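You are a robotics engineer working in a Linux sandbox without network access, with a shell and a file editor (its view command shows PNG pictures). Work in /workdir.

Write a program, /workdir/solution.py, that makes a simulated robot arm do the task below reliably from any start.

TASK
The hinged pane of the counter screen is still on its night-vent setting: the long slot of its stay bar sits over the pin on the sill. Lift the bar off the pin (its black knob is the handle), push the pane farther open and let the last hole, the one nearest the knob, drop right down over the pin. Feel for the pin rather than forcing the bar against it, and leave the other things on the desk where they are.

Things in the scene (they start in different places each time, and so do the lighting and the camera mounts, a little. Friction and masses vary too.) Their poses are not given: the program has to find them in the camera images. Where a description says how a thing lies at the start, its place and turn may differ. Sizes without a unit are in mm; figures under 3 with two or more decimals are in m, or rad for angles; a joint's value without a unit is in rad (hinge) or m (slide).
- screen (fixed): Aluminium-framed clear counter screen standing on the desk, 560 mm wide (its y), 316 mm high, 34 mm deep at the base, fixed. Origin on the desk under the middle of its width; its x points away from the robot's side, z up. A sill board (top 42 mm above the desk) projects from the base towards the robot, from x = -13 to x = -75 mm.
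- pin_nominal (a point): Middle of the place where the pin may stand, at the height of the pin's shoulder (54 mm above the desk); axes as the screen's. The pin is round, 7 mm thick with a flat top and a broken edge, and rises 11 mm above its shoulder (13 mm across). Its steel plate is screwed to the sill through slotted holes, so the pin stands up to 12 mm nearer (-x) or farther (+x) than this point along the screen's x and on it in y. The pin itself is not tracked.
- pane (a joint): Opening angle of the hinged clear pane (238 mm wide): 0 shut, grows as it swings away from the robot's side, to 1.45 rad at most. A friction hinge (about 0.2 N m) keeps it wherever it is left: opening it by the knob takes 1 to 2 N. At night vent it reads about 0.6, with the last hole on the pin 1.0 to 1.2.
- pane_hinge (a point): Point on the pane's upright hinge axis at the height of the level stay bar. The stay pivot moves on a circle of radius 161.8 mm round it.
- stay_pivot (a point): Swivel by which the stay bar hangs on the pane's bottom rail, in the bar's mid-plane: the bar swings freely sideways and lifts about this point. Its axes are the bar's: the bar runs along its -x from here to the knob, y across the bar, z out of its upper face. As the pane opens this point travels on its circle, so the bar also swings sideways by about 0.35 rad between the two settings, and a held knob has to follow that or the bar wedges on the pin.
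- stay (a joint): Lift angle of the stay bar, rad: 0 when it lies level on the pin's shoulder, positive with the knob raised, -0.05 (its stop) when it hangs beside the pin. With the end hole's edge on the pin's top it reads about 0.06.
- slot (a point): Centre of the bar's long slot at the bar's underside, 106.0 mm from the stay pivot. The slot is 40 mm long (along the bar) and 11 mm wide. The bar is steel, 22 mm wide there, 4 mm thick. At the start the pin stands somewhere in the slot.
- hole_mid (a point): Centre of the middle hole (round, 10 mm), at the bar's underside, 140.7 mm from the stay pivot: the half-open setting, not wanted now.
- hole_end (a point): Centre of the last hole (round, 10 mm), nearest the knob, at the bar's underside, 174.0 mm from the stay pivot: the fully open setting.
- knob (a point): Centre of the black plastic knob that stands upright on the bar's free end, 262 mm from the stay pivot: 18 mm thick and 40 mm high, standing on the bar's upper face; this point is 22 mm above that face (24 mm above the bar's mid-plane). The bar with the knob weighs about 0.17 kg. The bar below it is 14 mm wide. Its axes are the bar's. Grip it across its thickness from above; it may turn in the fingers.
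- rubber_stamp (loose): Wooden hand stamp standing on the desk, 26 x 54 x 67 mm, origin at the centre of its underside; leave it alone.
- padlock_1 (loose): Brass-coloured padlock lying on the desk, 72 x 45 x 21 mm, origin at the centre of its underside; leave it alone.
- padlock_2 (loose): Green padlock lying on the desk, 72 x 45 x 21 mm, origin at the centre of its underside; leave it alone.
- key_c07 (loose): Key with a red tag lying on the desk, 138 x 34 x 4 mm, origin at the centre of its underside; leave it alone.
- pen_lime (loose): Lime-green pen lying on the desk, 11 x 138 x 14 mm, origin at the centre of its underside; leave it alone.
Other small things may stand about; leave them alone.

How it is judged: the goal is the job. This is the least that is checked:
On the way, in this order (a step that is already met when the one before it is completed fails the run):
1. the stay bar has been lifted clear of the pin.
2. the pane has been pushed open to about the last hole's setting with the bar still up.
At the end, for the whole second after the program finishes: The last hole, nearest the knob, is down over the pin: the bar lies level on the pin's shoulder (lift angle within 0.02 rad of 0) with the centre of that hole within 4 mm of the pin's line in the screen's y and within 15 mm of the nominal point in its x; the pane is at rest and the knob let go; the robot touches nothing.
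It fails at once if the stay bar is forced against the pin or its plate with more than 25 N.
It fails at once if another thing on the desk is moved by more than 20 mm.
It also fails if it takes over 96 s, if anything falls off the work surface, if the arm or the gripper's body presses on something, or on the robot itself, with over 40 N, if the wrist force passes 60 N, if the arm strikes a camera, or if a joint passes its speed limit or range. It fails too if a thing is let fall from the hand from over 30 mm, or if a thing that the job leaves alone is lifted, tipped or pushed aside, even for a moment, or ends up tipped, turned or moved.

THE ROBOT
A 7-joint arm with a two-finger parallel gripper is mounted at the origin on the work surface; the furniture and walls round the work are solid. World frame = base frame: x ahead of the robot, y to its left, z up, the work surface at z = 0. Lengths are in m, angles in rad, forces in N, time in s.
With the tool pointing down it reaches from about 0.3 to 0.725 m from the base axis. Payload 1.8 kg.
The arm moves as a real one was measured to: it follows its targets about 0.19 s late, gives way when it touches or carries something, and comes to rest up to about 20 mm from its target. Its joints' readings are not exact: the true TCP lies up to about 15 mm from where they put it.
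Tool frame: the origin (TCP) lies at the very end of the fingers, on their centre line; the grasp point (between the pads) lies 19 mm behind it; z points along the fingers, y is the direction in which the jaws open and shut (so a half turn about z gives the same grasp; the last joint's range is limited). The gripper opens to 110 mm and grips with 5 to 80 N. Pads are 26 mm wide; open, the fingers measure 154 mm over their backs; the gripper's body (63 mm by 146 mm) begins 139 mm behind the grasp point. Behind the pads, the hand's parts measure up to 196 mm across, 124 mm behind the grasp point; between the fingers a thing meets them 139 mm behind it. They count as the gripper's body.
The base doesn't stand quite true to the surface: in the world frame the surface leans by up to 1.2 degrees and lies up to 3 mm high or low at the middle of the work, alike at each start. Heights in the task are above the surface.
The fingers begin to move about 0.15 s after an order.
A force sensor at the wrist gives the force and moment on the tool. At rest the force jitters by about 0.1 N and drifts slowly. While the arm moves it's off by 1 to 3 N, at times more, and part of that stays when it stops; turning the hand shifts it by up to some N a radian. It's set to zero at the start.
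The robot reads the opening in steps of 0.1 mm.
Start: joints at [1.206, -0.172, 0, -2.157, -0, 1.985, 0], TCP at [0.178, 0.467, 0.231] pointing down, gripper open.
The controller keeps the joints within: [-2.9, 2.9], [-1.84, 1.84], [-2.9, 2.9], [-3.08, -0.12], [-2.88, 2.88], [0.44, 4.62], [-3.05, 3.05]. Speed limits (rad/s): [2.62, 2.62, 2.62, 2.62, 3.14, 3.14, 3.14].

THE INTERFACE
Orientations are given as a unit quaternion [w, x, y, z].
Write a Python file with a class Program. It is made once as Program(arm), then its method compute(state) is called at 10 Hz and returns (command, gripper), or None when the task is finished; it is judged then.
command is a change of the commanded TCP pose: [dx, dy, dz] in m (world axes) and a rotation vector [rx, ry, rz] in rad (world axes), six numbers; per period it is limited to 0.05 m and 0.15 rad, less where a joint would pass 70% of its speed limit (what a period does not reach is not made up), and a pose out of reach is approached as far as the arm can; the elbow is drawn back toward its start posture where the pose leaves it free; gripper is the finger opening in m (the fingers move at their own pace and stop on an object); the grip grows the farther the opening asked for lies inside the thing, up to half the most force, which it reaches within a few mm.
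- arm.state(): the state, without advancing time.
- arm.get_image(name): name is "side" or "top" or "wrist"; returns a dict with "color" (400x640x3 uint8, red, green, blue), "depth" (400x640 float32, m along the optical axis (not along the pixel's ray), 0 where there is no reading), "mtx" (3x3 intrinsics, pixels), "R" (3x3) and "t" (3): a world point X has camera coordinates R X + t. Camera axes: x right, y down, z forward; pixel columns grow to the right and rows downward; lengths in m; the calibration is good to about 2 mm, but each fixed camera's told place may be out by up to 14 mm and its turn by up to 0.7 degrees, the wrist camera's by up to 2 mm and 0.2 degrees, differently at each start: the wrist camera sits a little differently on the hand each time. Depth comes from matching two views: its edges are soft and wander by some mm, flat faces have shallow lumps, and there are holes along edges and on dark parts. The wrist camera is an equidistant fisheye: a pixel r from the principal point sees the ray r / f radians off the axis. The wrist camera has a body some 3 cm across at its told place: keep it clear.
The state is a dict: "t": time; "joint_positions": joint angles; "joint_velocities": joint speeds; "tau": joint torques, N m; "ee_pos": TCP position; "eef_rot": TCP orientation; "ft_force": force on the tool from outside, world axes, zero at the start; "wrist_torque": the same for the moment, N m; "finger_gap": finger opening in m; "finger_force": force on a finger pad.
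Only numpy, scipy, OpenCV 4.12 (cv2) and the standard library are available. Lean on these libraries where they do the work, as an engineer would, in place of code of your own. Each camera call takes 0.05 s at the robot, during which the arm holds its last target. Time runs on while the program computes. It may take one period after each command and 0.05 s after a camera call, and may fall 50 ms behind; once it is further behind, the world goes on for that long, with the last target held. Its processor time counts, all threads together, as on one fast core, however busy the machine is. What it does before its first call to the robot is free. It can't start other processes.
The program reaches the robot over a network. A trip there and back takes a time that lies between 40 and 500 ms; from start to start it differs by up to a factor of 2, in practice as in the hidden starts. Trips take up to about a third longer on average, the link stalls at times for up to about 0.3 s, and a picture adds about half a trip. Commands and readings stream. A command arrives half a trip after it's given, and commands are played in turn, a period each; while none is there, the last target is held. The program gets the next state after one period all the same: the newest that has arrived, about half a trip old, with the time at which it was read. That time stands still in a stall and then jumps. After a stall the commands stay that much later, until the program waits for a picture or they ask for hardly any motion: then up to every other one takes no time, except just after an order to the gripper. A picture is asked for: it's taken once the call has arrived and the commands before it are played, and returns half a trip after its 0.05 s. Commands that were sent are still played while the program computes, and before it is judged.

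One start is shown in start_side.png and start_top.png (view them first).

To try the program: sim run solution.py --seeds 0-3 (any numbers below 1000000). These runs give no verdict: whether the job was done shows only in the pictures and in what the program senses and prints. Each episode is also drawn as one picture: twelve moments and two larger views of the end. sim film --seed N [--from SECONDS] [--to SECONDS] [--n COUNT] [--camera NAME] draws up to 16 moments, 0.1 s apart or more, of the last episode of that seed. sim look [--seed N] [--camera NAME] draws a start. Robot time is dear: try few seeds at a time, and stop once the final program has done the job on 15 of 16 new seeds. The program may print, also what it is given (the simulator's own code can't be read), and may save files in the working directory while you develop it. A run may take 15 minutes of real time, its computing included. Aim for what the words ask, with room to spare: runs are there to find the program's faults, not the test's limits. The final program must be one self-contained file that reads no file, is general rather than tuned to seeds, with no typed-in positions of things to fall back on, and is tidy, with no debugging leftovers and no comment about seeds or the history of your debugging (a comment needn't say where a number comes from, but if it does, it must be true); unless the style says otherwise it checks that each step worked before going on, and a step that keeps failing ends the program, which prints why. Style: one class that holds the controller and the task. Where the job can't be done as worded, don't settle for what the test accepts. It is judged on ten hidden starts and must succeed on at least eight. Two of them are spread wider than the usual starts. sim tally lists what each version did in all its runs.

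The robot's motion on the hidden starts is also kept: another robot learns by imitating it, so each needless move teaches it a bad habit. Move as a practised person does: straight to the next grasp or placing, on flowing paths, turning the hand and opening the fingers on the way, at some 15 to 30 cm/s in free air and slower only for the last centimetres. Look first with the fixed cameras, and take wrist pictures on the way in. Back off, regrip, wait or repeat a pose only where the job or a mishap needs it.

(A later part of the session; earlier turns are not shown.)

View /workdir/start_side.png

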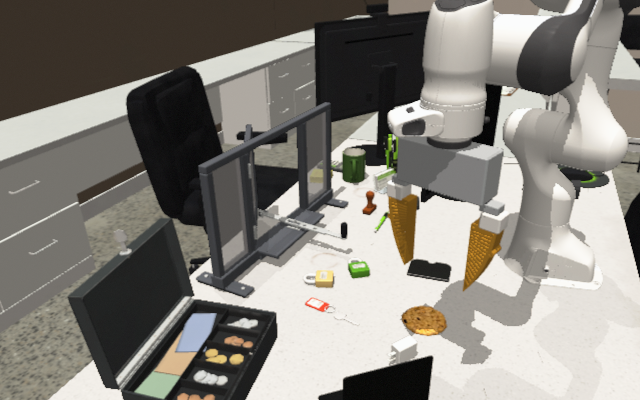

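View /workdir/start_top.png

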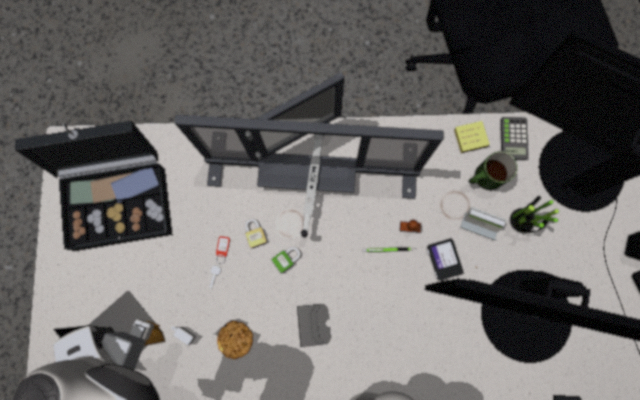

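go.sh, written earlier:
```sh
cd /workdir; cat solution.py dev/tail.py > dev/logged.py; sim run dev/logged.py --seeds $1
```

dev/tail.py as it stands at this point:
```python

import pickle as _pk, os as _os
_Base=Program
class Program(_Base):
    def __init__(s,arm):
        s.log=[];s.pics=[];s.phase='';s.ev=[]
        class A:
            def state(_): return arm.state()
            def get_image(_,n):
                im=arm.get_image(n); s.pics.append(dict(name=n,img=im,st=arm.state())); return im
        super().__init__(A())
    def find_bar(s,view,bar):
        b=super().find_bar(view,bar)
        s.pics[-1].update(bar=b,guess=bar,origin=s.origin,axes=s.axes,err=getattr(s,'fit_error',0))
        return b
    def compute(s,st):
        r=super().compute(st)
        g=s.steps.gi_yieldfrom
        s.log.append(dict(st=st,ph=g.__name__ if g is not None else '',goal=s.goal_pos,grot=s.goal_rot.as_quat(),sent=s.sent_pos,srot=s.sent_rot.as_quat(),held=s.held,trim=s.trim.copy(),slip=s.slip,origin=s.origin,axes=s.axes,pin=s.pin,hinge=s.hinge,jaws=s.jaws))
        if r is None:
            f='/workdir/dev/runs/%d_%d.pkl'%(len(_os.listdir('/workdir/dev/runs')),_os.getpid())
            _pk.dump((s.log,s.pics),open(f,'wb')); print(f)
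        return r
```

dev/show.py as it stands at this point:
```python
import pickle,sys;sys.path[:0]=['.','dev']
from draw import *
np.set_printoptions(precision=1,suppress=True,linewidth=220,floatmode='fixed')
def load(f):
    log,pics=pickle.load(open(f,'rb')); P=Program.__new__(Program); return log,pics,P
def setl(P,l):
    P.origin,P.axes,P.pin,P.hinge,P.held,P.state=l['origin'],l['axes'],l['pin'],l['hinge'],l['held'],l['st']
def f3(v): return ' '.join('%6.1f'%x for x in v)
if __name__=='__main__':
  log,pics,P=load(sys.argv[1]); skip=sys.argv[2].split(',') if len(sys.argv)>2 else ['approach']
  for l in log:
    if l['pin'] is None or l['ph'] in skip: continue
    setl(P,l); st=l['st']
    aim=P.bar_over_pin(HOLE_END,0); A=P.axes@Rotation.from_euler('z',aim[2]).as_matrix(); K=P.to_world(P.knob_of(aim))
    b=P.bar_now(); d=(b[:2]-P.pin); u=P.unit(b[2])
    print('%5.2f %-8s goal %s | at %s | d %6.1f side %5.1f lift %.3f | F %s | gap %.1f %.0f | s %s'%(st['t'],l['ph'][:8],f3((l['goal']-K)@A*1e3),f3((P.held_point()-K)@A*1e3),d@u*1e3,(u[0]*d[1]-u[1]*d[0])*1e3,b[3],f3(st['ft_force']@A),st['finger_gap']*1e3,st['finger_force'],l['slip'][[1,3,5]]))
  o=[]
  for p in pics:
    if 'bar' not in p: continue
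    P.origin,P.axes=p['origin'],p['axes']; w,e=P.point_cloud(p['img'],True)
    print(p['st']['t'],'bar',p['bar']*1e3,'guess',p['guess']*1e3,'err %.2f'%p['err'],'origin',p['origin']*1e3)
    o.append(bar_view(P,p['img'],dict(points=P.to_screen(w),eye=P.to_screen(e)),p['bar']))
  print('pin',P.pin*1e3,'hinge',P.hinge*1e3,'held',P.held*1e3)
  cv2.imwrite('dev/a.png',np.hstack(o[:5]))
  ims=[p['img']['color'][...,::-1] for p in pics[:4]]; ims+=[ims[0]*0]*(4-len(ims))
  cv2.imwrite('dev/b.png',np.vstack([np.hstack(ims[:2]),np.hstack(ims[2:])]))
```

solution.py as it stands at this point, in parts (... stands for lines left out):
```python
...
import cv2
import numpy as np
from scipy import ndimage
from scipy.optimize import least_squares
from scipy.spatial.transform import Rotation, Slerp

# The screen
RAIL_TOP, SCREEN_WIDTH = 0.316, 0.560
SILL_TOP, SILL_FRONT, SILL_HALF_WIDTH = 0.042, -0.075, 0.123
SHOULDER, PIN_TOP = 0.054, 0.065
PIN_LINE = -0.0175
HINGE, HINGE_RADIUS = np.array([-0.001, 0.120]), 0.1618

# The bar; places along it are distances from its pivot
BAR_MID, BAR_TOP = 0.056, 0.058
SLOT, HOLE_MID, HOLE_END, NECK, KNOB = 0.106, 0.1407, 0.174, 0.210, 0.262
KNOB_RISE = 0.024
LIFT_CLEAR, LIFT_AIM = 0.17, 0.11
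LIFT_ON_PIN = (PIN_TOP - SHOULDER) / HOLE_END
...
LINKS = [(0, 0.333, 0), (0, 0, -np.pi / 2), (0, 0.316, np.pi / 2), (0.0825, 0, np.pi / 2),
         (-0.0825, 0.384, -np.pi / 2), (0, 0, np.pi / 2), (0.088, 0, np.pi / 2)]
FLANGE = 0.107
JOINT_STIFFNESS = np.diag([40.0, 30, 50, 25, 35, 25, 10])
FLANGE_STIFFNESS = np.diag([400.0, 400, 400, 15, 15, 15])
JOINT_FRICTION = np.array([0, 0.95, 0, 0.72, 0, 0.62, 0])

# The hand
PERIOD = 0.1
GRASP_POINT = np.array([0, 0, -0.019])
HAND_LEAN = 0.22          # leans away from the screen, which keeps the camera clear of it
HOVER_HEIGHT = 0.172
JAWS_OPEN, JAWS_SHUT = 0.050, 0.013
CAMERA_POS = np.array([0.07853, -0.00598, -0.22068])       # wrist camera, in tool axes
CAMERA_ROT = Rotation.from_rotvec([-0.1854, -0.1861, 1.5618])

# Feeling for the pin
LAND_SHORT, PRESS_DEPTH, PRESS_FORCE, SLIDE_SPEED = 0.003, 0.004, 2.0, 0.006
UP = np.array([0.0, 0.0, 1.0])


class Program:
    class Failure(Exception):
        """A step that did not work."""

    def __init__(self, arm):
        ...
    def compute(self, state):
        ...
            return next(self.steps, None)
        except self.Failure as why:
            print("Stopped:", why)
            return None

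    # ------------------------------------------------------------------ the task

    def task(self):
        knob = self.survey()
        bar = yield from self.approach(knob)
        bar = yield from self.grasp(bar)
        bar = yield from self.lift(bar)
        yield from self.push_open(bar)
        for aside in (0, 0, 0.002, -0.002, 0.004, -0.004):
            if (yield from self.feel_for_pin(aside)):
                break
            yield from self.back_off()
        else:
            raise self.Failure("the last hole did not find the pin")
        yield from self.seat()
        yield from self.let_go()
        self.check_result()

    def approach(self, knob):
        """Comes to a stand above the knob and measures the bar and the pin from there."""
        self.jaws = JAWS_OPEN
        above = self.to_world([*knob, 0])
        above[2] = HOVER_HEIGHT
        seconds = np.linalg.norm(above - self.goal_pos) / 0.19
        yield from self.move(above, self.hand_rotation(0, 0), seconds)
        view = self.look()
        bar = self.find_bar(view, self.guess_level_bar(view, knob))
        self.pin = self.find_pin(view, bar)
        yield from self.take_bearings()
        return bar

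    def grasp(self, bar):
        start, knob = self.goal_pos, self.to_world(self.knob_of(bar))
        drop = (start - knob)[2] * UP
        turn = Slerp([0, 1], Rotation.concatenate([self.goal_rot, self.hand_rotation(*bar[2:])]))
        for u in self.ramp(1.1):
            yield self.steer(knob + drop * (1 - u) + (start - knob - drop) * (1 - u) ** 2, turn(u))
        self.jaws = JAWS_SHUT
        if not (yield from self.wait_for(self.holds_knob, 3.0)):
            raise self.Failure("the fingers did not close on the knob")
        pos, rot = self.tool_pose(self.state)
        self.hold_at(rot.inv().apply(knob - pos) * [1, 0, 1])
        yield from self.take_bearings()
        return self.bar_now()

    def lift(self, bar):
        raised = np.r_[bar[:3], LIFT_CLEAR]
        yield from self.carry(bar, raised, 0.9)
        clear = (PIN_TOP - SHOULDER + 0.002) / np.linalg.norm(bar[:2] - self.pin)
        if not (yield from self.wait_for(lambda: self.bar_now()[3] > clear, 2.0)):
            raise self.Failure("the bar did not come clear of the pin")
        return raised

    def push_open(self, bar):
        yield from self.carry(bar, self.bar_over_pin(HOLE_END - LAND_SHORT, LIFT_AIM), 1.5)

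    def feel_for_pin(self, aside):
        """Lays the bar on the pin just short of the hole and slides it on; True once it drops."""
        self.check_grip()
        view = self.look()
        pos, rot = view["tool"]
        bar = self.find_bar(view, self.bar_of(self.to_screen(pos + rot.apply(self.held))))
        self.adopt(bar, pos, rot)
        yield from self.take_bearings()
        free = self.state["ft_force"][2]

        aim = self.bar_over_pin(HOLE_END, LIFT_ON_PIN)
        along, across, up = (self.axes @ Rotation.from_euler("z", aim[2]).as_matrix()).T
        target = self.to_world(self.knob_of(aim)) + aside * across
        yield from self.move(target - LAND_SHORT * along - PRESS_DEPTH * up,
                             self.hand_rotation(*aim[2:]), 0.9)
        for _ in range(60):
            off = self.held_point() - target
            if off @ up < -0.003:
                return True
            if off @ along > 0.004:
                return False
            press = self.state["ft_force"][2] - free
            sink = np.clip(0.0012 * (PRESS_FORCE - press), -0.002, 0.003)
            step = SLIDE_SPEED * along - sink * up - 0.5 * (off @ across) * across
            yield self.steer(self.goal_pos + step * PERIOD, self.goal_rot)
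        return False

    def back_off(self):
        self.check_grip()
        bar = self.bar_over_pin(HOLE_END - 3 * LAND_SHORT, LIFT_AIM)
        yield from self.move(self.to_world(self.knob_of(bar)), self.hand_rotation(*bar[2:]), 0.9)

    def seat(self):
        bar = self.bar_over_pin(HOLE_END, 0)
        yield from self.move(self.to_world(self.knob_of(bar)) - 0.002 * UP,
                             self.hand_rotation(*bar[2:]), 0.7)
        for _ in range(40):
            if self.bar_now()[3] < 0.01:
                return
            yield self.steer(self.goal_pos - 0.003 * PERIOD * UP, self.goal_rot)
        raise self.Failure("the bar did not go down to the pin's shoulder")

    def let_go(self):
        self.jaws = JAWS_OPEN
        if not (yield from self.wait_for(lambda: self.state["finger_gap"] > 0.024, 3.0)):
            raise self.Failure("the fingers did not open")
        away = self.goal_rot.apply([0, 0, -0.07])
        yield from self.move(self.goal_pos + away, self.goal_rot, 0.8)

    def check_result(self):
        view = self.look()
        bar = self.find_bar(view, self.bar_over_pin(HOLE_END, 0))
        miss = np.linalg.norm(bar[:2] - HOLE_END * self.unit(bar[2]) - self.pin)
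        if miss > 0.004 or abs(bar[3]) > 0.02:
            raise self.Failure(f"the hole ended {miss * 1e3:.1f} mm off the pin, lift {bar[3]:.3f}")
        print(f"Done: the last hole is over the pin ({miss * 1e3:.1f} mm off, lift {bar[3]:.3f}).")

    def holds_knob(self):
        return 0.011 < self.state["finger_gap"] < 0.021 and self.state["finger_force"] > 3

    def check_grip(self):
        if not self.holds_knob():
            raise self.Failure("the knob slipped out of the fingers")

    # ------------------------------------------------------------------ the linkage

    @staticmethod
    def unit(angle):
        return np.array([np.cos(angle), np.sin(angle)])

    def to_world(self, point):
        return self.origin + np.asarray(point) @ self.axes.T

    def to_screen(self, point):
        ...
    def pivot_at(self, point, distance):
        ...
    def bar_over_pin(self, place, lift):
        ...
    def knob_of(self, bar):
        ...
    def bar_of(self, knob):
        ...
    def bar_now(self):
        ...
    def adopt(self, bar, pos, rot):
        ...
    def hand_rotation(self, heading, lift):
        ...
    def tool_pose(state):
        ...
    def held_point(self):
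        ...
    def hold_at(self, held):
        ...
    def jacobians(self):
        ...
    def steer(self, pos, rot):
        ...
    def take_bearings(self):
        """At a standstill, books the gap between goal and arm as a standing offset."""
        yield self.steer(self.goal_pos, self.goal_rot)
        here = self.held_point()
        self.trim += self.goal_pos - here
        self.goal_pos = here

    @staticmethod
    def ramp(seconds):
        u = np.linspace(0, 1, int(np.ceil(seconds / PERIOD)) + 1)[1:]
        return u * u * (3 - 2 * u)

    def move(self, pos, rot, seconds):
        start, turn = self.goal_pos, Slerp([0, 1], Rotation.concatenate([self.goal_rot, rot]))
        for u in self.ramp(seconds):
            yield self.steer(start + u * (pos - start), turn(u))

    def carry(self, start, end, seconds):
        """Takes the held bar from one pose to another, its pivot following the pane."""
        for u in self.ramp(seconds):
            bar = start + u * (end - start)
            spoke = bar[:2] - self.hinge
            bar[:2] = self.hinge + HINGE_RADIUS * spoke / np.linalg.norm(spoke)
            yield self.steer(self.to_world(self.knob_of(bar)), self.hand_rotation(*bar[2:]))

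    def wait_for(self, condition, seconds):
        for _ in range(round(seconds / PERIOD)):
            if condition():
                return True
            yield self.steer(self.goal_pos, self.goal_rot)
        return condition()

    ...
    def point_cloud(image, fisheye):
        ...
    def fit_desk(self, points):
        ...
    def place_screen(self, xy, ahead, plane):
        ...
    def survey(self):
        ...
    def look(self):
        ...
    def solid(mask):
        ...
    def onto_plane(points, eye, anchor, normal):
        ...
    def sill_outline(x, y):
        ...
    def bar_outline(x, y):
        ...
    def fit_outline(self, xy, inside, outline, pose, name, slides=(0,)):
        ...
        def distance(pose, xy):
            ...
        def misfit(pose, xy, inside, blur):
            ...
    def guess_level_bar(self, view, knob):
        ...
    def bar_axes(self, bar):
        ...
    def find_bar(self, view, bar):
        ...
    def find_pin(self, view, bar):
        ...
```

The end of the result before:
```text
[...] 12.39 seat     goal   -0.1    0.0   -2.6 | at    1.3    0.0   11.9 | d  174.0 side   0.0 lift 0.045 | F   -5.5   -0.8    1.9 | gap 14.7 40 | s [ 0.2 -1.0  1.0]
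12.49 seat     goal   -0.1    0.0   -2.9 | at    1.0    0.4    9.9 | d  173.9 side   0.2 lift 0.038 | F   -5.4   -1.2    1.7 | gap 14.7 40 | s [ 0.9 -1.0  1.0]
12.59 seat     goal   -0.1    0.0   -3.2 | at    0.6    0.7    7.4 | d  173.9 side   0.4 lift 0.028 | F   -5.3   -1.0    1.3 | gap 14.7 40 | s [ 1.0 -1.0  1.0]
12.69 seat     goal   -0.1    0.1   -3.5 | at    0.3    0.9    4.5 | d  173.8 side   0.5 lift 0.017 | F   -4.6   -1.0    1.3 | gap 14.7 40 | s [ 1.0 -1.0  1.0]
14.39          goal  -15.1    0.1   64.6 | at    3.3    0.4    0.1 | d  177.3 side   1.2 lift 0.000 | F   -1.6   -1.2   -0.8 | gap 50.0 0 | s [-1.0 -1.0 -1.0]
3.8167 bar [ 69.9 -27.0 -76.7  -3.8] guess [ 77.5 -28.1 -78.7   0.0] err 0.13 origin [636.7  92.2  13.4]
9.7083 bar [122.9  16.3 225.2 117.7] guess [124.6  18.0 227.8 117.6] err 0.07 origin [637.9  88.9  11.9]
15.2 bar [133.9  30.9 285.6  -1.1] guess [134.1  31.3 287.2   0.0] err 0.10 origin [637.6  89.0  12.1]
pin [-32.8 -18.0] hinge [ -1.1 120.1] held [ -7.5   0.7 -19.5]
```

```bash
cd /workdir; cat > dev/stat.py <<'E'
import sys;sys.path[:0]=['.','dev']
from show import *
import solution as S
piv=[]
for f in sys.argv[1:]:
    log,pics,P=load(f); setl(P,log[-1]); print(f,'T %.1f'%log[-1]['st']['t'],'yaw %.2f'%np.arctan2(P.axes[1,0],P.axes[0,0]),'origin',P.origin*1e3)
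    hs=[]
    for l in log:
        if not hs or not np.allclose(hs[-1],l['held']): hs.append(l['held'])
    print('  held',*[h*1e3 for h in hs[1:]],'used pin',P.pin*1e3)
    for p in pics:
        if 'bar' not in p: continue
        P.origin,P.axes=p['origin'],p['axes']; w,e=P.point_cloud(p['img'],True); v=dict(points=P.to_screen(w),eye=P.to_screen(e)); b=p['bar']; piv.append(b[:2])
        pin=''
        if abs(b[3])<.02:
            S.SLOT,old=(.106 if b[2]<.08 else .174),S.SLOT
            try: pin=P.find_pin(v,b)*1e3
            except Exception as ex: pin=ex
            S.SLOT=old
        print('  bar',b*1e3,'err %.2f'%p['err'],'eye',v['eye']*1e3,'pin',pin)
piv=np.array(piv); r=least_squares(lambda h:np.linalg.norm(piv-h,axis=1)-.1618,[0,.12]); print('hinge',r.x*1e3,r.fun.std()*1e3)
E
mv dev/stat.py dev/stats.py; python3 dev/stats.py dev/runs/*; python3 dev/show.py dev/runs/2_* approach,feel_for_pin,seat,let_go | cut -c1-130|head -50
```

```text
dev/runs/0_1236.pkl T 12.2 yaw -0.11 origin [649.4 121.7  14.3]
  held [ -4.3   0.0 -17.5] [ -9.4  -1.1 -19.0] used pin [-29.8 -18.3]
  bar [ 71.2 -26.0 -63.4  -4.6] err 0.15 eye [-158.1    4.5  371.3] pin [-29.8 -18.3]
  bar [124.6  19.2 227.3 116.1] err 0.08 eye [-64.7 -16.6 320.3] pin 
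  bar [137.2  37.0 323.3  -2.4] err 0.12 eye [-82.0 -29.1 353.2] pin [-29.4 -18.1]
dev/runs/1_1322.pkl T 14.4 yaw -0.09 origin [637.6  89.0  12.1]
  held [ -5.4  -0.0 -19.3] [ -7.5   0.7 -19.5] used pin [-32.8 -18.0]
  bar [ 69.9 -27.0 -76.7  -3.8] err 0.13 eye [-159.6   10.3  378.8] pin [-32.8 -18.0]
  bar [122.9  16.3 225.2 117.7] err 0.07 eye [-64.7 -18.5 318.9] pin 
  bar [133.9  30.9 285.6  -1.1] err 0.10 eye [-88.0 -26.3 351.9] pin [-34.0 -17.8]
dev/runs/2_1325.pkl T 16.1 yaw 0.02 origin [614.8  68.3  14.3]
  held [ -5.1  -0.0 -17.5] [ -6.9   0.7 -17.2] used pin [-46.4 -18.5]
  bar [ 74.2 -23.6 -44.0  -4.1] err 0.13 eye [-169.0   -0.3  377.3] pin [-46.4 -18.5]
  bar [111.6   4.4 156.9 116.3] err 0.09 eye [-78.7 -17.6 320.7] pin 
  bar [125.4  18.4 208.3  -2.9] err 0.10 eye [-104.7  -23.0  350.1] pin [-47.0 -18.7]
dev/runs/3_1321.pkl T 24.6 yaw -0.08 origin [655.7 109.5  12.8]
  held [ -4.8   0.0 -22.5] [ -7.3  -0.3 -22.5] [ -7.4  -0.8 -22.4] used pin [-37.2 -18.3]
  bar [ 68.5 -26.9 -86.7  -3.0] err 0.12 eye [-183.8   20.6  380.2] pin [-37.2 -18.3]
  bar [118.7  12.7 199.3 117.6] err 0.08 eye [-69.4 -17.8 315.9] pin 
  bar [132.9  29.5 255.5 105.7] err 0.08 eye [-57.0 -14.4 314.1] pin 
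  bar [131.7  28.1 265.9  -0.8] err 0.09 eye [-95.1 -27.6 351.3] pin [-36.4 -17.8]
hinge [ -2.7 118.3] 0.43517006172643186
 3.92 grasp    goal  -63.3   37.7   73.8 | at  -64.1   37.8   75.6 | d   87.1 side  -9.6 lift 0.297 | F   -0.1   -1.5    0.1 | gap
 4.03 grasp    goal  -61.4   37.3   68.9 | at  -63.8   37.8   75.9 | d   87.3 side  -9.6 lift 0.298 | F   -0.2   -1.8    0.0 | gap
 4.12 grasp    goal  -58.7   36.8   61.5 | at  -63.6   37.7   76.0 | d   87.4 side  -9.6 lift 0.299 | F   -0.3   -1.7    0.1 | gap
 4.22 grasp    goal  -55.9   36.3   52.4 | at  -63.6   37.7   76.0 | d   87.4 side  -9.6 lift 0.299 | F   -0.2   -1.5    0.0 | gap
 4.33 grasp    goal  -53.3   35.8   42.3 | at  -63.6   37.7   76.0 | d   87.4 side  -9.6 lift 0.299 | F   -0.4   -1.7    0.1 | gap
 4.42 grasp    goal  -51.2   35.5   31.9 | at  -63.6   37.7   76.1 | d   87.4 side  -9.6 lift 0.299 | F   -0.4   -1.5   -0.0 | gap
 4.53 grasp    goal  -49.9   35.3   21.8 | at  -63.0   37.2   76.2 | d   88.1 side  -9.5 lift 0.299 | F   -0.5   -1.7    0.5 | gap
 4.62 grasp    goal  -49.1   35.2   12.8 | at  -61.1   36.1   75.5 | d   90.4 side  -9.1 lift 0.297 | F   -0.6   -1.4    0.6 | gap
 4.72 grasp    goal  -48.9   35.1    5.6 | at  -57.9   34.7   72.7 | d   94.9 side  -8.1 lift 0.285 | F   -0.2   -1.5    0.5 | gap
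 4.83 grasp    goal  -48.9   35.2    0.7 | at  -54.4   33.4   66.7 | d  100.9 side  -6.7 lift 0.261 | F   -0.2   -1.3    0.5 | gap
 4.92 grasp    goal  -48.9   35.2   -1.1 | at  -51.4   32.4   57.8 | d  107.0 side  -5.1 lift 0.225 | F    0.2   -2.0   -0.4 | gap
 5.03 grasp    goal  -48.9   35.2   -1.1 | at  -49.1   31.8   47.2 | d  112.6 side  -3.6 lift 0.183 | F    0.5   -2.2   -0.2 | gap
 5.12 grasp    goal  -48.9   35.2   -1.1 | at  -47.3   31.4   36.1 | d  117.2 side  -2.2 lift 0.139 | F    0.3   -2.2   -0.1 | gap
 5.22 grasp    goal  -48.9   35.2   -1.1 | at  -46.2   31.2   25.5 | d  120.6 side  -1.1 lift 0.098 | F   -0.3   -2.7   -0.2 | gap
 5.33 grasp    goal  -48.9   35.2   -1.1 | at  -45.6   31.1   16.2 | d  122.8 side  -0.5 lift 0.062 | F    0.1   -2.3   -0.1 | gap
 5.42 grasp    goal  -48.9   35.2   -1.1 | at  -45.5   31.0    8.8 | d  124.0 side  -0.1 lift 0.033 | F   -0.2   -1.8   -0.2 | gap
 5.53 grasp    goal  -48.9   35.2   -1.1 | at  -45.6   30.8    3.8 | d  124.5 side  -0.1 lift 0.015 | F   -0.0   -1.9   -0.7 | gap
 5.62 grasp    goal  -48.9   35.2   -1.1 | at  -45.6   30.5    1.6 | d  124.8 side  -0.1 lift 0.006 | F    0.1   -2.0   -0.3 | gap
 5.72 grasp    goal  -53.4   36.3   -3.7 | at  -49.8   31.8   -1.1 | d  120.7 side  -1.2 lift -0.004 | F   -0.3    0.5    0.9 | ga
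 5.83 lift     goal  -49.4   32.4    0.6 | at  -49.6   32.5   -0.9 | d  120.7 side  -0.9 lift -0.004 | F    0.0   -1.4   -0.2 | ga
 5.92 lift     goal  -49.0   32.3    4.8 | at  -49.6   32.4   -0.9 | d  120.7 side  -0.9 lift -0.004 | F    0.0   -1.4   -0.5 | ga
 6.03 lift     goal  -48.3   32.2   10.8 | at  -49.6   32.4   -0.9 | d  120.7 side  -0.9 lift -0.003 | F    0.3   -1.5   -0.7 | ga
 6.12 lift     goal  -47.3   31.9   18.0 | at  -49.6   32.4   -0.9 | d  120.7 side  -0.9 lift -0.003 | F    0.4   -1.5   -0.9 | ga
 6.22 lift     goal  -46.0   31.6   25.4 | at  -49.6   32.4   -0.9 | d  120.7 side  -0.9 lift -0.003 | F    0.4   -1.5   -0.9 | ga
 6.33 lift     goal  -44.6   31.3   32.5 | at  -49.6   32.4   -0.8 | d  120.7 side  -0.9 lift -0.003 | F    0.6   -1.6   -1.0 | ga
 6.42 lift     goal  -43.3   30.9   38.4 | at  -49.5   32.6   -0.8 | d  120.8 side  -0.8 lift -0.003 | F    0.3   -1.8   -1.3 | ga
 6.53 lift     goal  -42.3   30.7   42.5 | at  -49.5   32.2    0.2 | d  120.8 side  -1.0 lift 0.001 | F    1.1   -0.8   -2.8 | gap
 6.62 lift     goal  -41.9   30.6   44.0 | at  -49.2   31.3    4.0 | d  120.9 side  -1.3 lift 0.015 | F    2.3    1.3   -3.6 | gap
 6.72 lift     goal  -41.9   30.6   44.0 | at  -48.4   30.9    9.7 | d  121.1 side  -1.4 lift 0.037 | F    1.8    0.9   -3.9 | gap
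 6.83 lift     goal  -41.9   30.6   44.0 | at  -47.1   30.0   18.1 | d  121.3 side  -1.6 lift 0.070 | F    1.2   -0.3   -3.3 | gap
 6.92 lift     goal  -41.9   30.6   44.0 | at  -46.0   28.0   26.9 | d  121.3 side  -2.4 lift 0.103 | F    1.4   -1.4   -2.2 | gap
 7.03 push_ope goal  -41.4   30.1   43.8 | at  -45.0   26.7   35.7 | d  120.6 side  -3.1 lift 0.138 | F    1.6   -2.4   -2.5 | gap
 7.12 push_ope goal  -40.0   28.8   43.2 | at  -44.5   26.1   42.9 | d  119.4 side  -3.6 lift 0.166 | F    1.6   -2.0   -3.1 | gap
 7.22 push_ope goal  -37.8   26.8   42.4 | at  -44.2   26.1   47.2 | d  118.5 side  -3.8 lift 0.183 | F    1.8   -1.9   -2.6 | gap
 7.33 push_ope goal  -34.9   24.3   41.3 | at  -44.0   26.7   48.3 | d  118.3 side  -3.6 lift 0.187 | F    1.2   -2.4   -2.8 | gap
 7.42 push_ope goal  -31.4   21.5   40.0 | at  -44.0   27.7   47.7 | d  118.3 side  -3.2 lift 0.185 | F    1.0   -2.0   -2.9 | gap
 7.53 push_ope goal  -27.6   18.5   38.6 | at  -44.2   28.5   47.0 | d  118.2 side  -2.9 lift 0.182 | F    1.1   -2.3   -3.1 | gap
 7.62 push_ope goal  -23.4   15.5   37.1 | at  -44.3   28.6   46.3 | d  118.3 side  -2.8 lift 0.179 | F   -0.1   -2.0   -2.2 | gap
 7.72 push_ope goal  -19.1   12.7   35.6 | at  -44.7   28.2   44.8 | d  118.3 side  -3.0 lift 0.173 | F   -1.6   -1.9   -1.3 | gap
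 7.83 push_ope goal  -14.9   10.0   34.0 | at  -44.7   27.0   43.0 | d  119.0 side  -3.3 lift 0.166 | F   -2.1   -1.8   -1.0 | gap
 7.92 push_ope goal  -10.9    7.7   32.6 | at  -43.0   25.0   41.9 | d  121.4 side  -3.4 lift 0.162 | F   -2.1   -1.8   -0.5 | gap
 8.03 push_ope goal   -7.3    5.6   31.3 | at  -39.8   22.4   41.0 | d  125.2 side  -3.2 lift 0.158 | F   -2.0   -1.6   -0.2 | gap
 8.12 push_ope goal   -4.2    3.9   30.2 | at  -36.5   19.9   40.1 | d  129.1 side  -3.0 lift 0.155 | F   -1.8   -2.3   -0.5 | gap
 8.22 push_ope goal   -1.9    2.7   29.4 | at  -32.4   17.0   38.7 | d  134.0 side  -2.8 lift 0.149 | F   -2.0   -1.8   -1.0 | gap
 8.32 push_ope goal   -0.3    1.9   28.8 | at  -28.3   14.3   37.2 | d  138.7 side  -2.5 lift 0.143 | F   -1.7   -2.2   -0.7 | gap
 8.42 push_ope goal    0.2    1.6   28.6 | at  -24.5   11.9   35.7 | d  143.2 side  -2.3 lift 0.138 | F   -1.9   -2.4   -1.1 | gap
16.15          goal  -15.0   -0.2   61.5 | at    1.0    1.2    2.9 | d  174.7 side   1.0 lift 0.011 | F    0.0   -1.6   -1.1 | gap
3.725 bar [ 74.2 -23.6 -44.0  -4.1] guess [ 74.8 -24.1 -46.5   0.0] err 0.13 origin [613.9  69.8  15.5]
9.1583 bar [111.6   4.4 156.9 116.3] guess [113.2   5.3 156.6 117.9] err 0.09 origin [615.4  68.4  13.9]
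16.7833 bar [125.4  18.4 208.3  -2.9] guess [123.8  17.7 209.4   0.0] err 0.10 origin [614.8  68.3  14.3]
```

```bash
cd /workdir; python3 - <<'E'
s=open('solution.py').read()
def rep(a,b):
    global s
    assert s.count(a)==1,a
    s=s.replace(a,b)
a=s.index("    def task(self):"); b=s.index("    def let_go(self):")
s=s[:a]+'''    def task(self):
        knob = self.survey()
        bar = yield from self.approach(knob)
        bar = yield from self.grasp(bar)
        bar = yield from self.lift(bar)
        unloaded = self.trim.copy()
        for ahead, aside in AIMS:
            yield from self.carry(bar, self.bar_over_pin(HOLE_END + ahead + 0.001, LIFT_AIM))
            if (yield from self.set_down(ahead, aside)):
                break
            bar = yield from self.back_off(unloaded)
        else:
            raise self.Failure("the last hole did not go down over the pin")
        yield from self.let_go()
        self.check_result()

    def approach(self, knob):
        """Comes to a stand above the knob and measures the bar and the pin from there."""
        self.jaws = JAWS_OPEN
        above = self.to_world([*knob, 0])
        above[2] = HOVER_HEIGHT
        seconds = np.linalg.norm(above - self.goal_pos) / 0.19
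        yield from self.move(above, self.hand_rotation(0, 0), seconds)
        view = self.look()
        bar = self.find_bar(view, self.guess_level_bar(view, knob))
        self.pin = self.find_pin(view, bar)
        yield from self.take_bearings()
        return bar

    def grasp(self, bar):
        """Comes down over the knob and grips it, taking a closer look while the fingers shut."""
        start, end = self.goal_pos, self.to_world(self.knob_of(bar) + GRASP_AIM)
        drop = (start - end)[2] * UP
        turn = self.turn_to(self.hand_rotation(*bar[2:]))
        for u in self.ramp(1.1):
            yield self.steer(end + drop * (1 - u) + (start - end - drop) * (1 - u) ** 2, turn(u))
        self.jaws = JAWS_SHUT
        yield self.stay()
        view = self.look()
        bar = self.find_bar(view, bar)
        self.pin = (self.pin + 2 * self.find_pin(view, bar)) / 3
        if not (yield from self.wait_for(self.holds_knob, 3.0)):
            raise self.Failure("the fingers did not close on the knob")
        pos, rot = self.tool_pose(self.state)
        self.hold_at(rot.inv().apply(self.to_world(self.knob_of(bar)) - pos) * [1, 0, 1])
        yield from self.take_bearings()
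        return self.bar_now()

    def lift(self, bar):
        raised = np.r_[bar[:3], LIFT_CLEAR]
        yield from self.carry(bar, raised, 0.9)
        clear = (PIN_TOP - SHOULDER + 0.002) / np.linalg.norm(bar[:2] - self.pin)
        if not (yield from self.wait_for(lambda: self.bar_now()[3] > clear, 2.0)):
            raise self.Failure("the bar did not come clear of the pin")
        return raised

    def set_down(self, ahead, aside):
        """Lines the hole up by a picture and lowers it softly; True once the bar lies level."""
        self.check_grip()
        view = self.look()
        pos, rot = view["tool"]
        self.adopt(self.find_bar(view, self.bar_of(self.to_screen(pos + rot.apply(self.held)))),
                   pos, rot)
        yield from self.take_bearings()
        free = np.array(self.state["ft_force"])
        bar = self.bar_over_pin(HOLE_END + ahead, 0)
        along, across, _ = (self.axes @ self.bar_axes(bar)).T

        def arc(lift):
            return self.to_world(self.knob_of(np.r_[bar[:3], lift]))

        lift = top = self.bar_now()[3]
        offset = aside * across
        astray = self.goal_pos - arc(top) - offset
        rubbed = False
        for _ in range(70):
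            now, felt = self.bar_now()[3], self.state["ft_force"] - free
            if now < 0.008:
                return True
            if felt[2] > TOUCH_FORCE and not rubbed and abs(now - LIFT_ON_PIN) < 0.015:
                if not (yield from self.feel_for_hole(along, free)):
                    return False
                lift = top = self.bar_of(self.to_screen(self.goal_pos))[3]
                offset, astray, rubbed = self.goal_pos - arc(lift), 0, True
                continue
            if now < LIFT_ON_PIN:
                rub = felt * [1, 1, 0]
                offset = offset + GIVE * PERIOD * (rub - rub.clip(-0.7, 0.7))
            lift = max(lift - LOWER_RATE * PERIOD, min(lift, now - MOST_LEAD), min(now - 0.02, -0.008))
            to_go = max(0, 1 - (top - lift) / 0.035)
            yield self.steer(arc(lift) + offset + astray * to_go ** 2 * (3 - 2 * to_go),
                             self.hand_rotation(bar[2], lift))
        return False

    def feel_for_hole(self, along, free):
        """With the bar resting on the pin's top, slides it on lightly; True once the hole catches."""
        landed = self.held_point()
        yield from self.move(np.r_[self.goal_pos[:2], landed[2] - 0.003], self.goal_rot, 0.3)
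        for _ in range(35):
            moved = self.held_point() - landed
            if moved[2] < -0.0015:
                yield from self.move(np.r_[(landed + moved - 0.002 * along)[:2], self.goal_pos[2]],
                                     self.goal_rot, 0.4)
                return True
            if moved @ along > 0.007:
                return False
            resisted = (free - self.state["ft_force"]) @ along > 4
            step = (0 if resisted else SLIDE_SPEED) * along - 0.001 * UP
            yield self.steer(self.goal_pos + step * PERIOD, self.goal_rot)
        return False

    def back_off(self, unloaded):
        """Raises the bar again and draws it back a little, ready for another push."""
        self.check_grip()
        self.goal_pos, self.trim = self.goal_pos + self.trim - unloaded, unloaded.copy()
        for place in (HOLE_END + 0.002, HOLE_END - 0.022):
            bar = self.bar_over_pin(place, LIFT_AIM)
            yield from self.move(self.to_world(self.knob_of(bar)), self.hand_rotation(*bar[2:]), 0.7)
        if not (yield from self.wait_for(lambda: self.bar_now()[3] > LIFT_ON_PIN + 0.01, 2.0)):
            raise self.Failure("the bar is stuck on the pin")
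        return bar

'''+s[b:]
rep('''LAND_SHORT, PRESS_DEPTH, PRESS_FORCE, SLIDE_SPEED = 0.003, 0.004, 2.0, 0.006
''','''LOWER_RATE = 0.05         # rad/s of lift
MOST_LEAD = 0.04          # rad that the goal may lie below the bar, which caps the force
TOUCH_FORCE = 2.5         # N
SLIDE_SPEED = 0.006       # m/s
GIVE = 0.0015             # m/s per N with which the hand yields to the pin's flank
AIMS = [(-0.0007, 0), (-0.004, 0), (-0.003, 0.003), (-0.003, -0.003),      # (ahead, aside), by try
        (-0.004, 0.006), (-0.004, -0.006)]
''')
rep("0.050, 0.013","0.050, 0.015\nGRASP_AIM = np.array([-0.005, 0.002, 0])")
rep("np.array([-0.001, 0.120])","np.array([-0.0025, 0.1185])")
rep("PIN_LINE = -0.0175","PIN_LINE = -0.018")
rep('''    def move(self, pos, rot, seconds):
        start, turn = self.goal_pos, Slerp([0, 1], Rotation.concatenate([self.goal_rot, rot]))
''','''    def stay(self):
        return self.steer(self.goal_pos, self.goal_rot)

    def turn_to(self, rot):
        return Slerp([0, 1], Rotation.concatenate([self.goal_rot, rot]))

    def move(self, pos, rot, seconds):
        start, turn = self.goal_pos, self.turn_to(rot)
''')
rep("def carry(self, start, end, seconds):","def carry(self, start, end, seconds=1.3):")
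rep('''offset."""
        yield self.steer(self.goal_pos, self.goal_rot)''','''offset."""
        yield self.stay()''')
rep('''                return True
            yield self.steer(self.goal_pos, self.goal_rot)
''','''                return True
            yield self.stay()
''')
open('solution.py','w').write(s)
E
sed -i 's/g=s.steps.gi_yieldfrom/g=s.steps.gi_yieldfrom\n        if g is not None and g.gi_yieldfrom is not None and g.gi_yieldfrom.__name__=="feel_for_hole": g=g.gi_yieldfrom/' dev/tail.py
sed -i "s/    print('%5.2f %-8s goal/    if i%int(sys.argv[3] if len(sys.argv)>3 else 1)==0: print('%5.2f %-8s goal/; s/  for l in log:/  for i,l in enumerate(log):/" dev/show.py
bash dev/go.sh 4-6; for f in $(ls -t dev/runs/*|head -3); do echo $f; python3 dev/show.py $f approach,grasp,lift,carry 2; done;  python3 dev/stats.py $(ls -t dev/runs/*|head -3)
```

```text
seed 4: ran (15.37 s, 0.38 s of it while the program computed)
  peaks (forces smoothed over 0.04 s; joint_speed as a share of its limit): {'wrist_N': 4.16, 'joint_speed': 0.19}
  printed:
    Done: the last hole is over the pin (0.4 mm off, lift -0.002).
    /workdir/dev/runs/4_1460.pkl
seed 5: ran (16.87 s, 0.42 s of it while the program computed)
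  peaks (forces smoothed over 0.04 s; joint_speed as a share of its limit): {'wrist_N': 6.23, 'joint_speed': 0.19}
  printed:
    Done: the last hole is over the pin (0.6 mm off, lift -0.002).
    /workdir/dev/runs/6_1462.pkl
seed 6: ran (16.92 s, 0.29 s of it while the program computed)
  peaks (forces smoothed over 0.04 s; joint_speed as a share of its limit): {'wrist_N': 5.04, 'joint_speed': 0.21}
  printed:
    Done: the last hole is over the pin (1.5 mm off, lift -0.000).
    /workdir/dev/runs/5_1461.pkl
seed 4 drawn, picture: /workdir/pics/film_12_4.png
seed 5 drawn, picture: /workdir/pics/film_12_5.png
seed 6 drawn, picture: /workdir/pics/film_12_6.png
3 run
dev/runs/6_1462.pkl
 8.82 set_down goal    0.3    2.0   29.4 | at  -32.4   21.3   39.2 | d  133.1 side  -1.2 lift 0.151 | F    1.1   -1.5   -0.1 | gap 15.4 17 | s [1.0 1.0 1.0]
 9.92 set_down goal   -2.2    0.5   26.8 | at   -3.0    0.6   29.4 | d  166.6 side  -1.7 lift 0.113 | F    1.0   -1.5   -0.4 | gap 15.4 17 | s [ 1.0 -0.6  1.0]
10.12 set_down goal    0.0    0.4   24.3 | at   -3.0    0.6   29.4 | d  166.6 side  -1.7 lift 0.113 | F    1.2   -1.6   -0.4 | gap 15.4 17 | s [ 1.0 -1.0  1.0]
10.32 set_down goal    1.8    0.3   21.7 | at   -3.0    0.6   29.4 | d  166.6 side  -1.7 lift 0.113 | F    1.0   -1.7   -0.5 | gap 15.4 17 | s [ 1.0 -1.0  1.0]
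10.52 set_down goal    1.8    0.3   19.1 | at   -2.7    0.5   29.4 | d  166.9 side  -1.6 lift 0.113 | F    0.7   -1.3   -0.4 | gap 15.4 17 | s [ 0.2 -1.0  1.0]
10.72 set_down goal    1.5    0.3   17.4 | at   -1.2    0.3   27.7 | d  168.7 side  -1.2 lift 0.107 | F    1.1   -1.5   -0.4 | gap 15.4 17 | s [-0.9 -1.0  1.0]
10.92 set_down goal    1.1    0.3   14.8 | at   -0.4    0.3   24.2 | d  170.2 side  -0.8 lift 0.093 | F    0.4   -1.3   -0.0 | gap 15.4 17 | s [-1.0 -1.0  1.0]
11.12 set_down goal    0.7    0.3   12.2 | at    1.1    0.6   21.4 | d  172.2 side  -0.1 lift 0.082 | F    1.0   -1.3   -0.3 | gap 15.4 17 | s [-1.0 -1.0  1.0]
11.32 set_down goal    0.4    0.3    9.6 | at    1.2    0.9   19.2 | d  172.7 side   0.3 lift 0.073 | F    0.9   -1.1   -0.6 | gap 15.4 17 | s [-1.0 -1.0  1.0]
11.52 set_down goal    0.0    0.3    7.0 | at    0.9    1.1   17.0 | d  172.8 side   0.4 lift 0.065 | F    0.5   -1.1   -0.4 | gap 15.4 17 | s [-1.0 -1.0  1.0]
11.72 set_down goal   -0.3    0.3    4.4 | at    0.5    1.3   14.3 | d  172.8 side   0.5 lift 0.055 | F    0.2   -1.3   -0.0 | gap 15.4 17 | s [-1.0 -1.0  1.0]
11.92 set_down goal   -0.6    0.3    1.7 | at    0.1    1.4   11.7 | d  172.8 side   0.6 lift 0.045 | F    0.2   -1.5   -0.2 | gap 15.4 17 | s [-0.7 -1.0  1.0]
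12.12 set_down goal   -0.9    0.3   -0.9 | at   -0.3    1.6    9.3 | d  172.7 side   0.7 lift 0.036 | F    0.9   -1.4   -0.3 | gap 15.4 17 | s [ 0.2 -1.0  1.0]
12.32 set_down goal   -1.0    0.3   -2.1 | at   -0.6    1.8    7.0 | d  172.7 side   0.8 lift 0.027 | F    0.2   -1.1   -0.4 | gap 15.4 17 | s [ 0.7 -1.0  1.0]
12.52 set_down goal   -1.0    0.3   -2.1 | at   -0.9    2.0    4.8 | d  172.6 side   0.9 lift 0.018 | F    0.4   -1.4   -0.6 | gap 15.4 17 | s [ 0.7 -1.0  1.0]
12.72 set_down goal   -1.0    0.3   -2.4 | at   -1.2    2.1    2.8 | d  172.6 side   1.0 lift 0.011 | F    0.7   -1.3   -0.4 | gap 15.4 17 | s [ 1.0 -1.0  1.0]
12.92 let_go   goal   -1.0    0.3   -2.4 | at   -1.4    2.2    0.6 | d  172.5 side   1.0 lift 0.002 | F    0.4   -1.4   -0.5 | gap 15.4 17 | s [ 1.0 -1.0  1.0]
13.12 let_go   goal   -1.0    0.3   -2.4 | at   -1.5    2.3   -0.5 | d  172.6 side   1.1 lift -0.002 | F   -2.5   -1.5    5.0 | gap 15.4 17 | s [ 1.0 -1.0  1.0]
13.32 let_go   goal   -1.0    0.3   -2.4 | at   -1.5    2.3   -0.5 | d  172.6 side   1.1 lift -0.002 | F   -2.5   -1.4    5.0 | gap 15.4 17 | s [ 1.0 -1.0  1.0]
13.52 let_go   goal   -1.0    0.3   -2.4 | at   -1.1    2.4   -0.4 | d  172.9 side   1.2 lift -0.001 | F    1.1   -1.3    0.3 | gap 22.3 0 | s [ 1.0 -1.0  1.0]
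13.72 let_go   goal   -3.5    0.3    8.2 | at    1.4    2.5    0.1 | d  175.4 side   2.1 lift 0.000 | F    1.5   -1.4    0.2 | gap 49.5 0 | s [-0.6 -1.0 -0.6]
13.92 let_go   goal   -9.0    0.3   31.6 | at    1.5    2.4   -0.1 | d  175.5 side   2.1 lift -0.000 | F    1.5   -1.2    0.3 | gap 50.0 0 | s [-1.0 -1.0 -1.0]
14.12 let_go   goal  -14.4    0.4   55.1 | at    1.6    2.4   -0.1 | d  175.6 side   2.1 lift -0.000 | F    1.7   -1.3    0.4 | gap 50.0 0 | s [-1.0 -1.0 -1.0]
14.31 let_go   goal  -16.9    0.4   65.7 | at    1.6    2.4   -0.1 | d  175.6 side   2.1 lift -0.000 | F    1.6   -1.5    0.3 | gap 50.0 0 | s [-1.0 -1.0 -1.0]
3.725 bar [ 68.3 -27.2 -87.5  -3.7] guess [  72.5  -31.2 -105.4    0.0] err 0.14 origin [626.6 126.0  14.6]
5.925 bar [ 67.6 -27.4 -91.2  -3.1] guess [ 68.3 -27.2 -87.5  -3.7] err 0.10 origin [624.8 127.2  13.5]
9.625 bar [112.8   5.5 153.8 118.4] guess [113.0   5.2 147.9 118.6] err 0.08 origin [628.2 124.3  12.8]
15.2333 bar [123.8  16.6 195.6  -2.2] guess [123.2  17.2 201.9   0.0] err 0.12 origin [627.4 124.5  13.5]
pin [-47.3 -17.7] hinge [ -2.8 118.8] held [ -0.8   1.2 -23.3]
dev/runs/5_1461.pkl
 9.98 set_down goal   -1.6    1.7   28.2 | at   -1.7    1.7   29.5 | d  167.9 side  -0.7 lift 0.113 | F    0.3   -4.0   -0.3 | gap 15.4 17 | s [1.0 0.2 1.0]
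10.18 set_down goal   -0.3    1.2   25.6 | at   -1.7    1.7   29.5 | d  167.9 side  -0.7 lift 0.114 | F    0.3   -3.8   -0.1 | gap 15.4 17 | s [ 1.0 -1.0  1.0]
10.38 set_down goal    1.4    0.6   23.1 | at   -1.7    1.7   29.5 | d  167.9 side  -0.7 lift 0.113 | F    0.3   -3.9   -0.0 | gap 15.4 17 | s [ 1.0 -1.0  1.0]
10.57 set_down goal    2.0    0.3   20.5 | at   -1.7    1.7   29.5 | d  167.9 side  -0.7 lift 0.113 | F    0.4   -3.9    0.0 | gap 15.4 17 | s [ 0.6 -1.0  1.0]
10.78 set_down goal    1.7    0.3   18.9 | at   -0.9    1.0   29.3 | d  168.8 side  -0.9 lift 0.112 | F    0.1   -4.0    0.2 | gap 15.4 17 | s [-0.5 -1.0  1.0]
10.98 set_down goal    1.3    0.3   16.3 | at   -0.7    0.5   26.2 | d  169.6 side  -1.0 lift 0.101 | F   -0.4   -3.6    0.0 | gap 15.4 17 | s [-1.0 -1.0  1.0]
11.18 set_down goal    0.9    0.3   13.7 | at   -0.1    0.4   23.0 | d  170.8 side  -0.7 lift 0.088 | F    0.2   -4.0    0.1 | gap 15.4 17 | s [-1.0 -1.0  1.0]
11.38 set_down goal    0.6    0.3   11.1 | at    0.5    0.7   20.6 | d  171.8 side  -0.2 lift 0.079 | F    0.0   -3.6    0.3 | gap 15.4 17 | s [-1.0 -1.0  1.0]
11.58 set_down goal    0.2    0.3    8.5 | at    0.3    0.8   18.5 | d  171.9 side  -0.1 lift 0.071 | F    0.2   -4.0    0.4 | gap 15.4 17 | s [-1.0 -1.0  1.0]
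11.78 set_down goal   -0.1    0.3    5.9 | at    0.2    0.9   16.0 | d  172.2 side   0.1 lift 0.061 | F    0.3   -3.7    0.7 | gap 15.4 17 | s [-1.0 -1.0  1.0]
11.98 set_down goal   -0.4    0.3    3.3 | at   -0.2    1.0   13.2 | d  172.2 side   0.1 lift 0.050 | F   -0.3   -3.7    0.6 | gap 15.4 17 | s [-1.0 -1.0  1.0]
12.18 set_down goal   -0.6    0.3    0.7 | at   -0.6    1.1   10.4 | d  172.2 side   0.2 lift 0.040 | F    0.0   -3.7    0.4 | gap 15.4 17 | s [-0.9 -1.0  1.0]
12.38 set_down goal   -0.9    0.3   -1.9 | at   -0.9    1.2    7.9 | d  172.2 side   0.3 lift 0.030 | F   -0.1   -4.0    0.9 | gap 15.4 17 | s [-0.4 -1.0  1.0]
12.58 set_down goal   -0.9    0.3   -2.1 | at   -1.2    1.4    5.4 | d  172.2 side   0.4 lift 0.021 | F    0.2   -4.1    0.6 | gap 15.4 17 | s [-0.4 -1.0  1.0]
12.78 set_down goal   -0.9    0.3   -2.2 | at   -1.5    1.6    3.1 | d  172.2 side   0.5 lift 0.012 | F    0.2   -3.9    0.5 | gap 15.4 17 | s [-0.3 -1.0  1.0]
12.98 let_go   goal   -0.9    0.3   -2.2 | at   -1.8    1.8    0.9 | d  172.1 side   0.6 lift 0.003 | F    0.5   -3.7    0.3 | gap 15.4 17 | s [-0.3 -1.0  1.0]
13.18 let_go   goal   -0.9    0.3   -2.2 | at   -1.8    1.8    0.1 | d  172.2 side   0.6 lift 0.000 | F   -1.1   -3.4    3.5 | gap 15.4 17 | s [-0.3 -1.0  1.0]
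13.38 let_go   goal   -0.9    0.3   -2.2 | at   -1.8    1.8    0.1 | d  172.2 side   0.6 lift 0.000 | F   -1.3   -3.4    3.9 | gap 15.4 17 | s [-0.3 -1.0  1.0]
13.58 let_go   goal   -0.9    0.3   -2.2 | at   -1.5    1.7    0.2 | d  172.5 side   0.7 lift 0.001 | F    1.7   -3.7    0.5 | gap 22.3 0 | s [-0.3 -1.0  1.0]
13.78 let_go   goal   -3.4    0.3    8.5 | at    1.3    1.4    1.6 | d  175.1 side   1.3 lift 0.006 | F    1.9   -3.9    1.3 | gap 49.5 0 | s [-1.0 -1.0 -0.6]
13.98 let_go   goal   -8.8    0.3   31.9 | at    1.5    1.3    1.7 | d  175.3 side   1.3 lift 0.007 | F    1.8   -3.9    1.2 | gap 50.0 0 | s [-1.0 -1.0 -1.0]
14.18 let_go   goal  -14.3    0.4   55.4 | at    1.4    1.2    1.7 | d  175.3 side   1.2 lift 0.007 | F    1.8   -3.9    1.2 | gap 50.0 0 | s [-1.0 -1.0 -1.0]
14.38 let_go   goal  -16.7    0.4   66.0 | at    1.5    1.1    1.8 | d  175.3 side   1.1 lift 0.007 | F    1.7   -3.8    0.9 | gap 50.0 0 | s [-1.0 -1.0 -1.0]
3.9583 bar [ 73.3 -24.6 -55.9  -2.1] guess [ 86.0 -25.6 -56.1   0.0] err 0.13 origin [629.0  62.6  14.0]
6.1333 bar [ 73.0 -24.2 -49.1  -1.8] guess [ 73.3 -24.6 -55.9  -2.1] err 0.10 origin [627.8  64.9  13.7]
9.825 bar [130.8  25.3 274.6 120.3] guess [130.7  26.6 278.4 120.0] err 0.09 origin [630.2  60.7  12.4]
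15.3 bar [138.6  37.2 330.0  -0.4] guess [139.5  39.2 337.7   0.0] err 0.09 origin [629.6  60.3  12.5]
pin [-24.6 -18.5] hinge [ -1.8 118.0] held [ -1.9   0.3 -17.9]
dev/runs/4_1460.pkl
 9.19 set_down goal   -2.1    1.1   27.8 | at   -2.2    1.2   29.1 | d  167.5 side  -1.1 lift 0.112 | F   -1.1    3.6   -1.1 | gap 15.4 17 | s [1.0 0.2 1.0]
 9.38 set_down goal   -0.7    0.8   25.2 | at   -2.2    1.2   29.1 | d  167.5 side  -1.1 lift 0.112 | F   -1.1    3.8   -1.1 | gap 15.4 17 | s [ 1.0 -1.0  1.0]
 9.59 set_down goal    1.2    0.5   22.6 | at   -2.2    1.2   29.1 | d  167.5 side  -1.1 lift 0.112 | F   -1.3    3.7   -1.2 | gap 15.4 17 | s [ 1.0 -1.0  1.0]
 9.79 set_down goal    1.9    0.3   20.0 | at   -1.7    1.1   29.1 | d  167.9 side  -1.0 lift 0.112 | F   -1.3    3.5   -0.9 | gap 15.4 17 | s [ 0.5 -1.0  1.0]
 9.99 set_down goal    1.5    0.3   17.4 | at   -0.5    1.0   26.9 | d  169.6 side  -0.6 lift 0.103 | F   -1.2    3.9   -0.9 | gap 15.4 17 | s [-1.0 -1.0  1.0]
10.18 set_down goal    1.1    0.3   14.8 | at   -0.1    0.9   23.5 | d  170.7 side  -0.3 lift 0.090 | F   -1.5    4.2   -1.1 | gap 15.4 17 | s [-1.0 -1.0  1.0]
10.38 set_down goal    0.7    0.3   12.2 | at    0.9    0.9   21.0 | d  172.1 side   0.0 lift 0.080 | F   -1.4    4.1   -1.3 | gap 15.4 17 | s [-1.0 -1.0  1.0]
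10.58 set_down goal    0.4    0.3    9.6 | at    0.8    1.0   18.1 | d  172.5 side   0.3 lift 0.069 | F   -1.4    4.1   -1.5 | gap 15.4 17 | s [-1.0 -1.0  1.0]
10.79 set_down goal    0.0    0.3    7.0 | at    0.5    1.0   14.9 | d  172.7 side   0.3 lift 0.057 | F   -1.6    4.0   -1.6 | gap 15.4 17 | s [-1.0 -1.0  1.0]
10.98 set_down goal   -0.3    0.3    4.4 | at    0.2    0.9   12.2 | d  172.8 side   0.2 lift 0.047 | F   -1.2    4.5   -1.4 | gap 15.4 17 | s [-1.0 -1.0  1.0]
11.19 set_down goal   -0.5    0.3    1.8 | at   -0.1    0.8    9.3 | d  172.9 side   0.2 lift 0.036 | F   -1.5    4.1   -1.5 | gap 15.4 17 | s [-1.0 -1.0  1.0]
11.39 set_down goal   -0.8    0.4   -0.8 | at   -0.4    0.9    6.6 | d  172.9 side   0.3 lift 0.025 | F   -1.8    4.5   -1.5 | gap 15.4 17 | s [-0.8 -1.0  1.0]
11.59 set_down goal   -0.9    0.4   -2.1 | at   -0.7    1.0    4.1 | d  172.9 side   0.4 lift 0.016 | F   -1.5    4.3   -1.6 | gap 15.4 17 | s [-0.6 -1.0  1.0]
11.79 let_go   goal   -0.9    0.4   -2.3 | at   -0.9    1.1    1.7 | d  172.9 side   0.4 lift 0.007 | F   -1.0    4.1   -1.6 | gap 15.4 17 | s [-0.5 -1.0  1.0]
11.98 let_go   goal   -0.9    0.4   -2.3 | at   -1.1    1.2   -0.1 | d  172.9 side   0.5 lift -0.001 | F   -3.5    4.2    3.1 | gap 15.4 17 | s [-0.5 -1.0  1.0]
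12.18 let_go   goal   -0.9    0.4   -2.3 | at   -1.1    1.3   -0.1 | d  172.9 side   0.5 lift -0.000 | F   -2.1    4.2    1.1 | gap 15.4 17 | s [-0.5 -1.0  1.0]
12.38 let_go   goal   -1.6    0.4    0.6 | at   -0.3    1.2    0.3 | d  173.7 side   0.7 lift 0.001 | F    0.1    3.9   -0.3 | gap 29.7 0 | s [-1.0 -1.0  0.2]
12.59 let_go   goal   -5.9    0.4   19.2 | at    1.8    1.0    1.4 | d  175.7 side   1.1 lift 0.005 | F    0.2    4.2   -0.9 | gap 49.8 0 | s [-1.0 -1.0 -1.0]
12.79 let_go   goal  -11.8    0.4   44.3 | at    2.0    1.0    1.5 | d  175.8 side   1.2 lift 0.006 | F    0.3    4.2   -0.9 | gap 50.0 0 | s [-1.0 -1.0 -1.0]
12.98 let_go   goal  -16.1    0.4   62.9 | at    2.1    0.9    1.8 | d  175.9 side   1.2 lift 0.007 | F    0.3    4.2   -1.2 | gap 50.0 0 | s [-1.0 -1.0 -1.0]
13.19          goal  -16.5   -0.0   65.2 | at    1.0    0.6   10.4 | d  173.9 side   0.3 lift 0.040 | F    0.1    4.3   -1.8 | gap 50.0 0 | s [-1.0 -1.0 -1.0]
3.5917 bar [ 75.2 -23.4 -36.7  -3.5] guess [ 79.3 -22.8 -33.8   0.0] err 0.14 origin [658.9  93.0  13.4]
5.6167 bar [ 74.8 -24.0 -41.4  -2.8] guess [ 75.2 -23.4 -36.7  -3.5] err 0.10 origin [657.7  94.0  12.5]
9.0167 bar [123.7  17.3 224.8 117.2] guess [123.8  17.4 223.5 117.2] err 0.09 origin [660.1  89.7  11.6]
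13.8167 bar [132.9  28.6 273.5  -1.6] guess [132.8  29.8 277.8   0.0] err 0.10 origin [659.7  90.0  12.1]
pin [-34.6 -18.0] hinge [ -2.5 118.5] held [ -1.2   0.4 -16.6]
dev/runs/6_1462.pkl T 14.4 yaw -0.05 origin [627.4 124.5  13.5]
  held [ -0.6   0.0 -23.4] [ -0.8   1.2 -23.3] used pin [-47.3 -17.7]
  bar [ 68.3 -27.2 -87.5  -3.7] err 0.14 eye [-173.6    6.6  380.3] pin [-46.9 -17.6]
  bar [ 67.6 -27.4 -91.2  -3.1] err 0.10 eye [-157.3    0.4  291.7] pin [-47.5 -17.8]
  bar [112.8   5.5 153.8 118.4] err 0.08 eye [-82.9 -16.1 314.6] pin 
  bar [123.8  16.6 195.6  -2.2] err 0.12 eye [-111.2  -22.8  347.2] pin [-47.5 -18.6]
dev/runs/5_1461.pkl T 14.5 yaw -0.02 origin [629.6  60.3  12.5]
  held [ -1.7  -0.0 -17.8] [ -1.9   0.3 -17.9] used pin [-24.6 -18.5]
  bar [ 73.3 -24.6 -55.9  -2.1] err 0.13 eye [-163.6    3.5  378.0] pin [-24.6 -18.4]
  bar [ 73.0 -24.2 -49.1  -1.8] err 0.10 eye [-153.2   -6.8  297.7] pin [-24.6 -18.5]
  bar [130.8  25.3 274.6 120.3] err 0.09 eye [-60.1 -20.6 320.7] pin 
  bar [138.6  37.2 330.0  -0.4] err 0.09 eye [-88.3 -33.0 353.5] pin [-25.2 -18.1]
dev/runs/4_1460.pkl T 13.2 yaw -0.10 origin [659.7  90.0  12.1]
  held [ -1.1   0.0 -16.6] [ -1.2   0.4 -16.6] used pin [-34.6 -18.0]
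  bar [ 75.2 -23.4 -36.7  -3.5] err 0.14 eye [-180.1    1.9  376.3] pin [-34.7 -17.4]
  bar [ 74.8 -24.0 -41.4  -2.8] err 0.10 eye [-152.1   -8.4  297.9] pin [-34.5 -18.2]
  bar [123.7  17.3 224.8 117.2] err 0.09 eye [-70.2 -18.7 321.0] pin 
  bar [132.9  28.6 273.5  -1.6] err 0.10 eye [-98.5 -28.4 354.6] pin [-33.8 -18.1]
hinge [ -1.4 119.1] 0.3480030808468588
```

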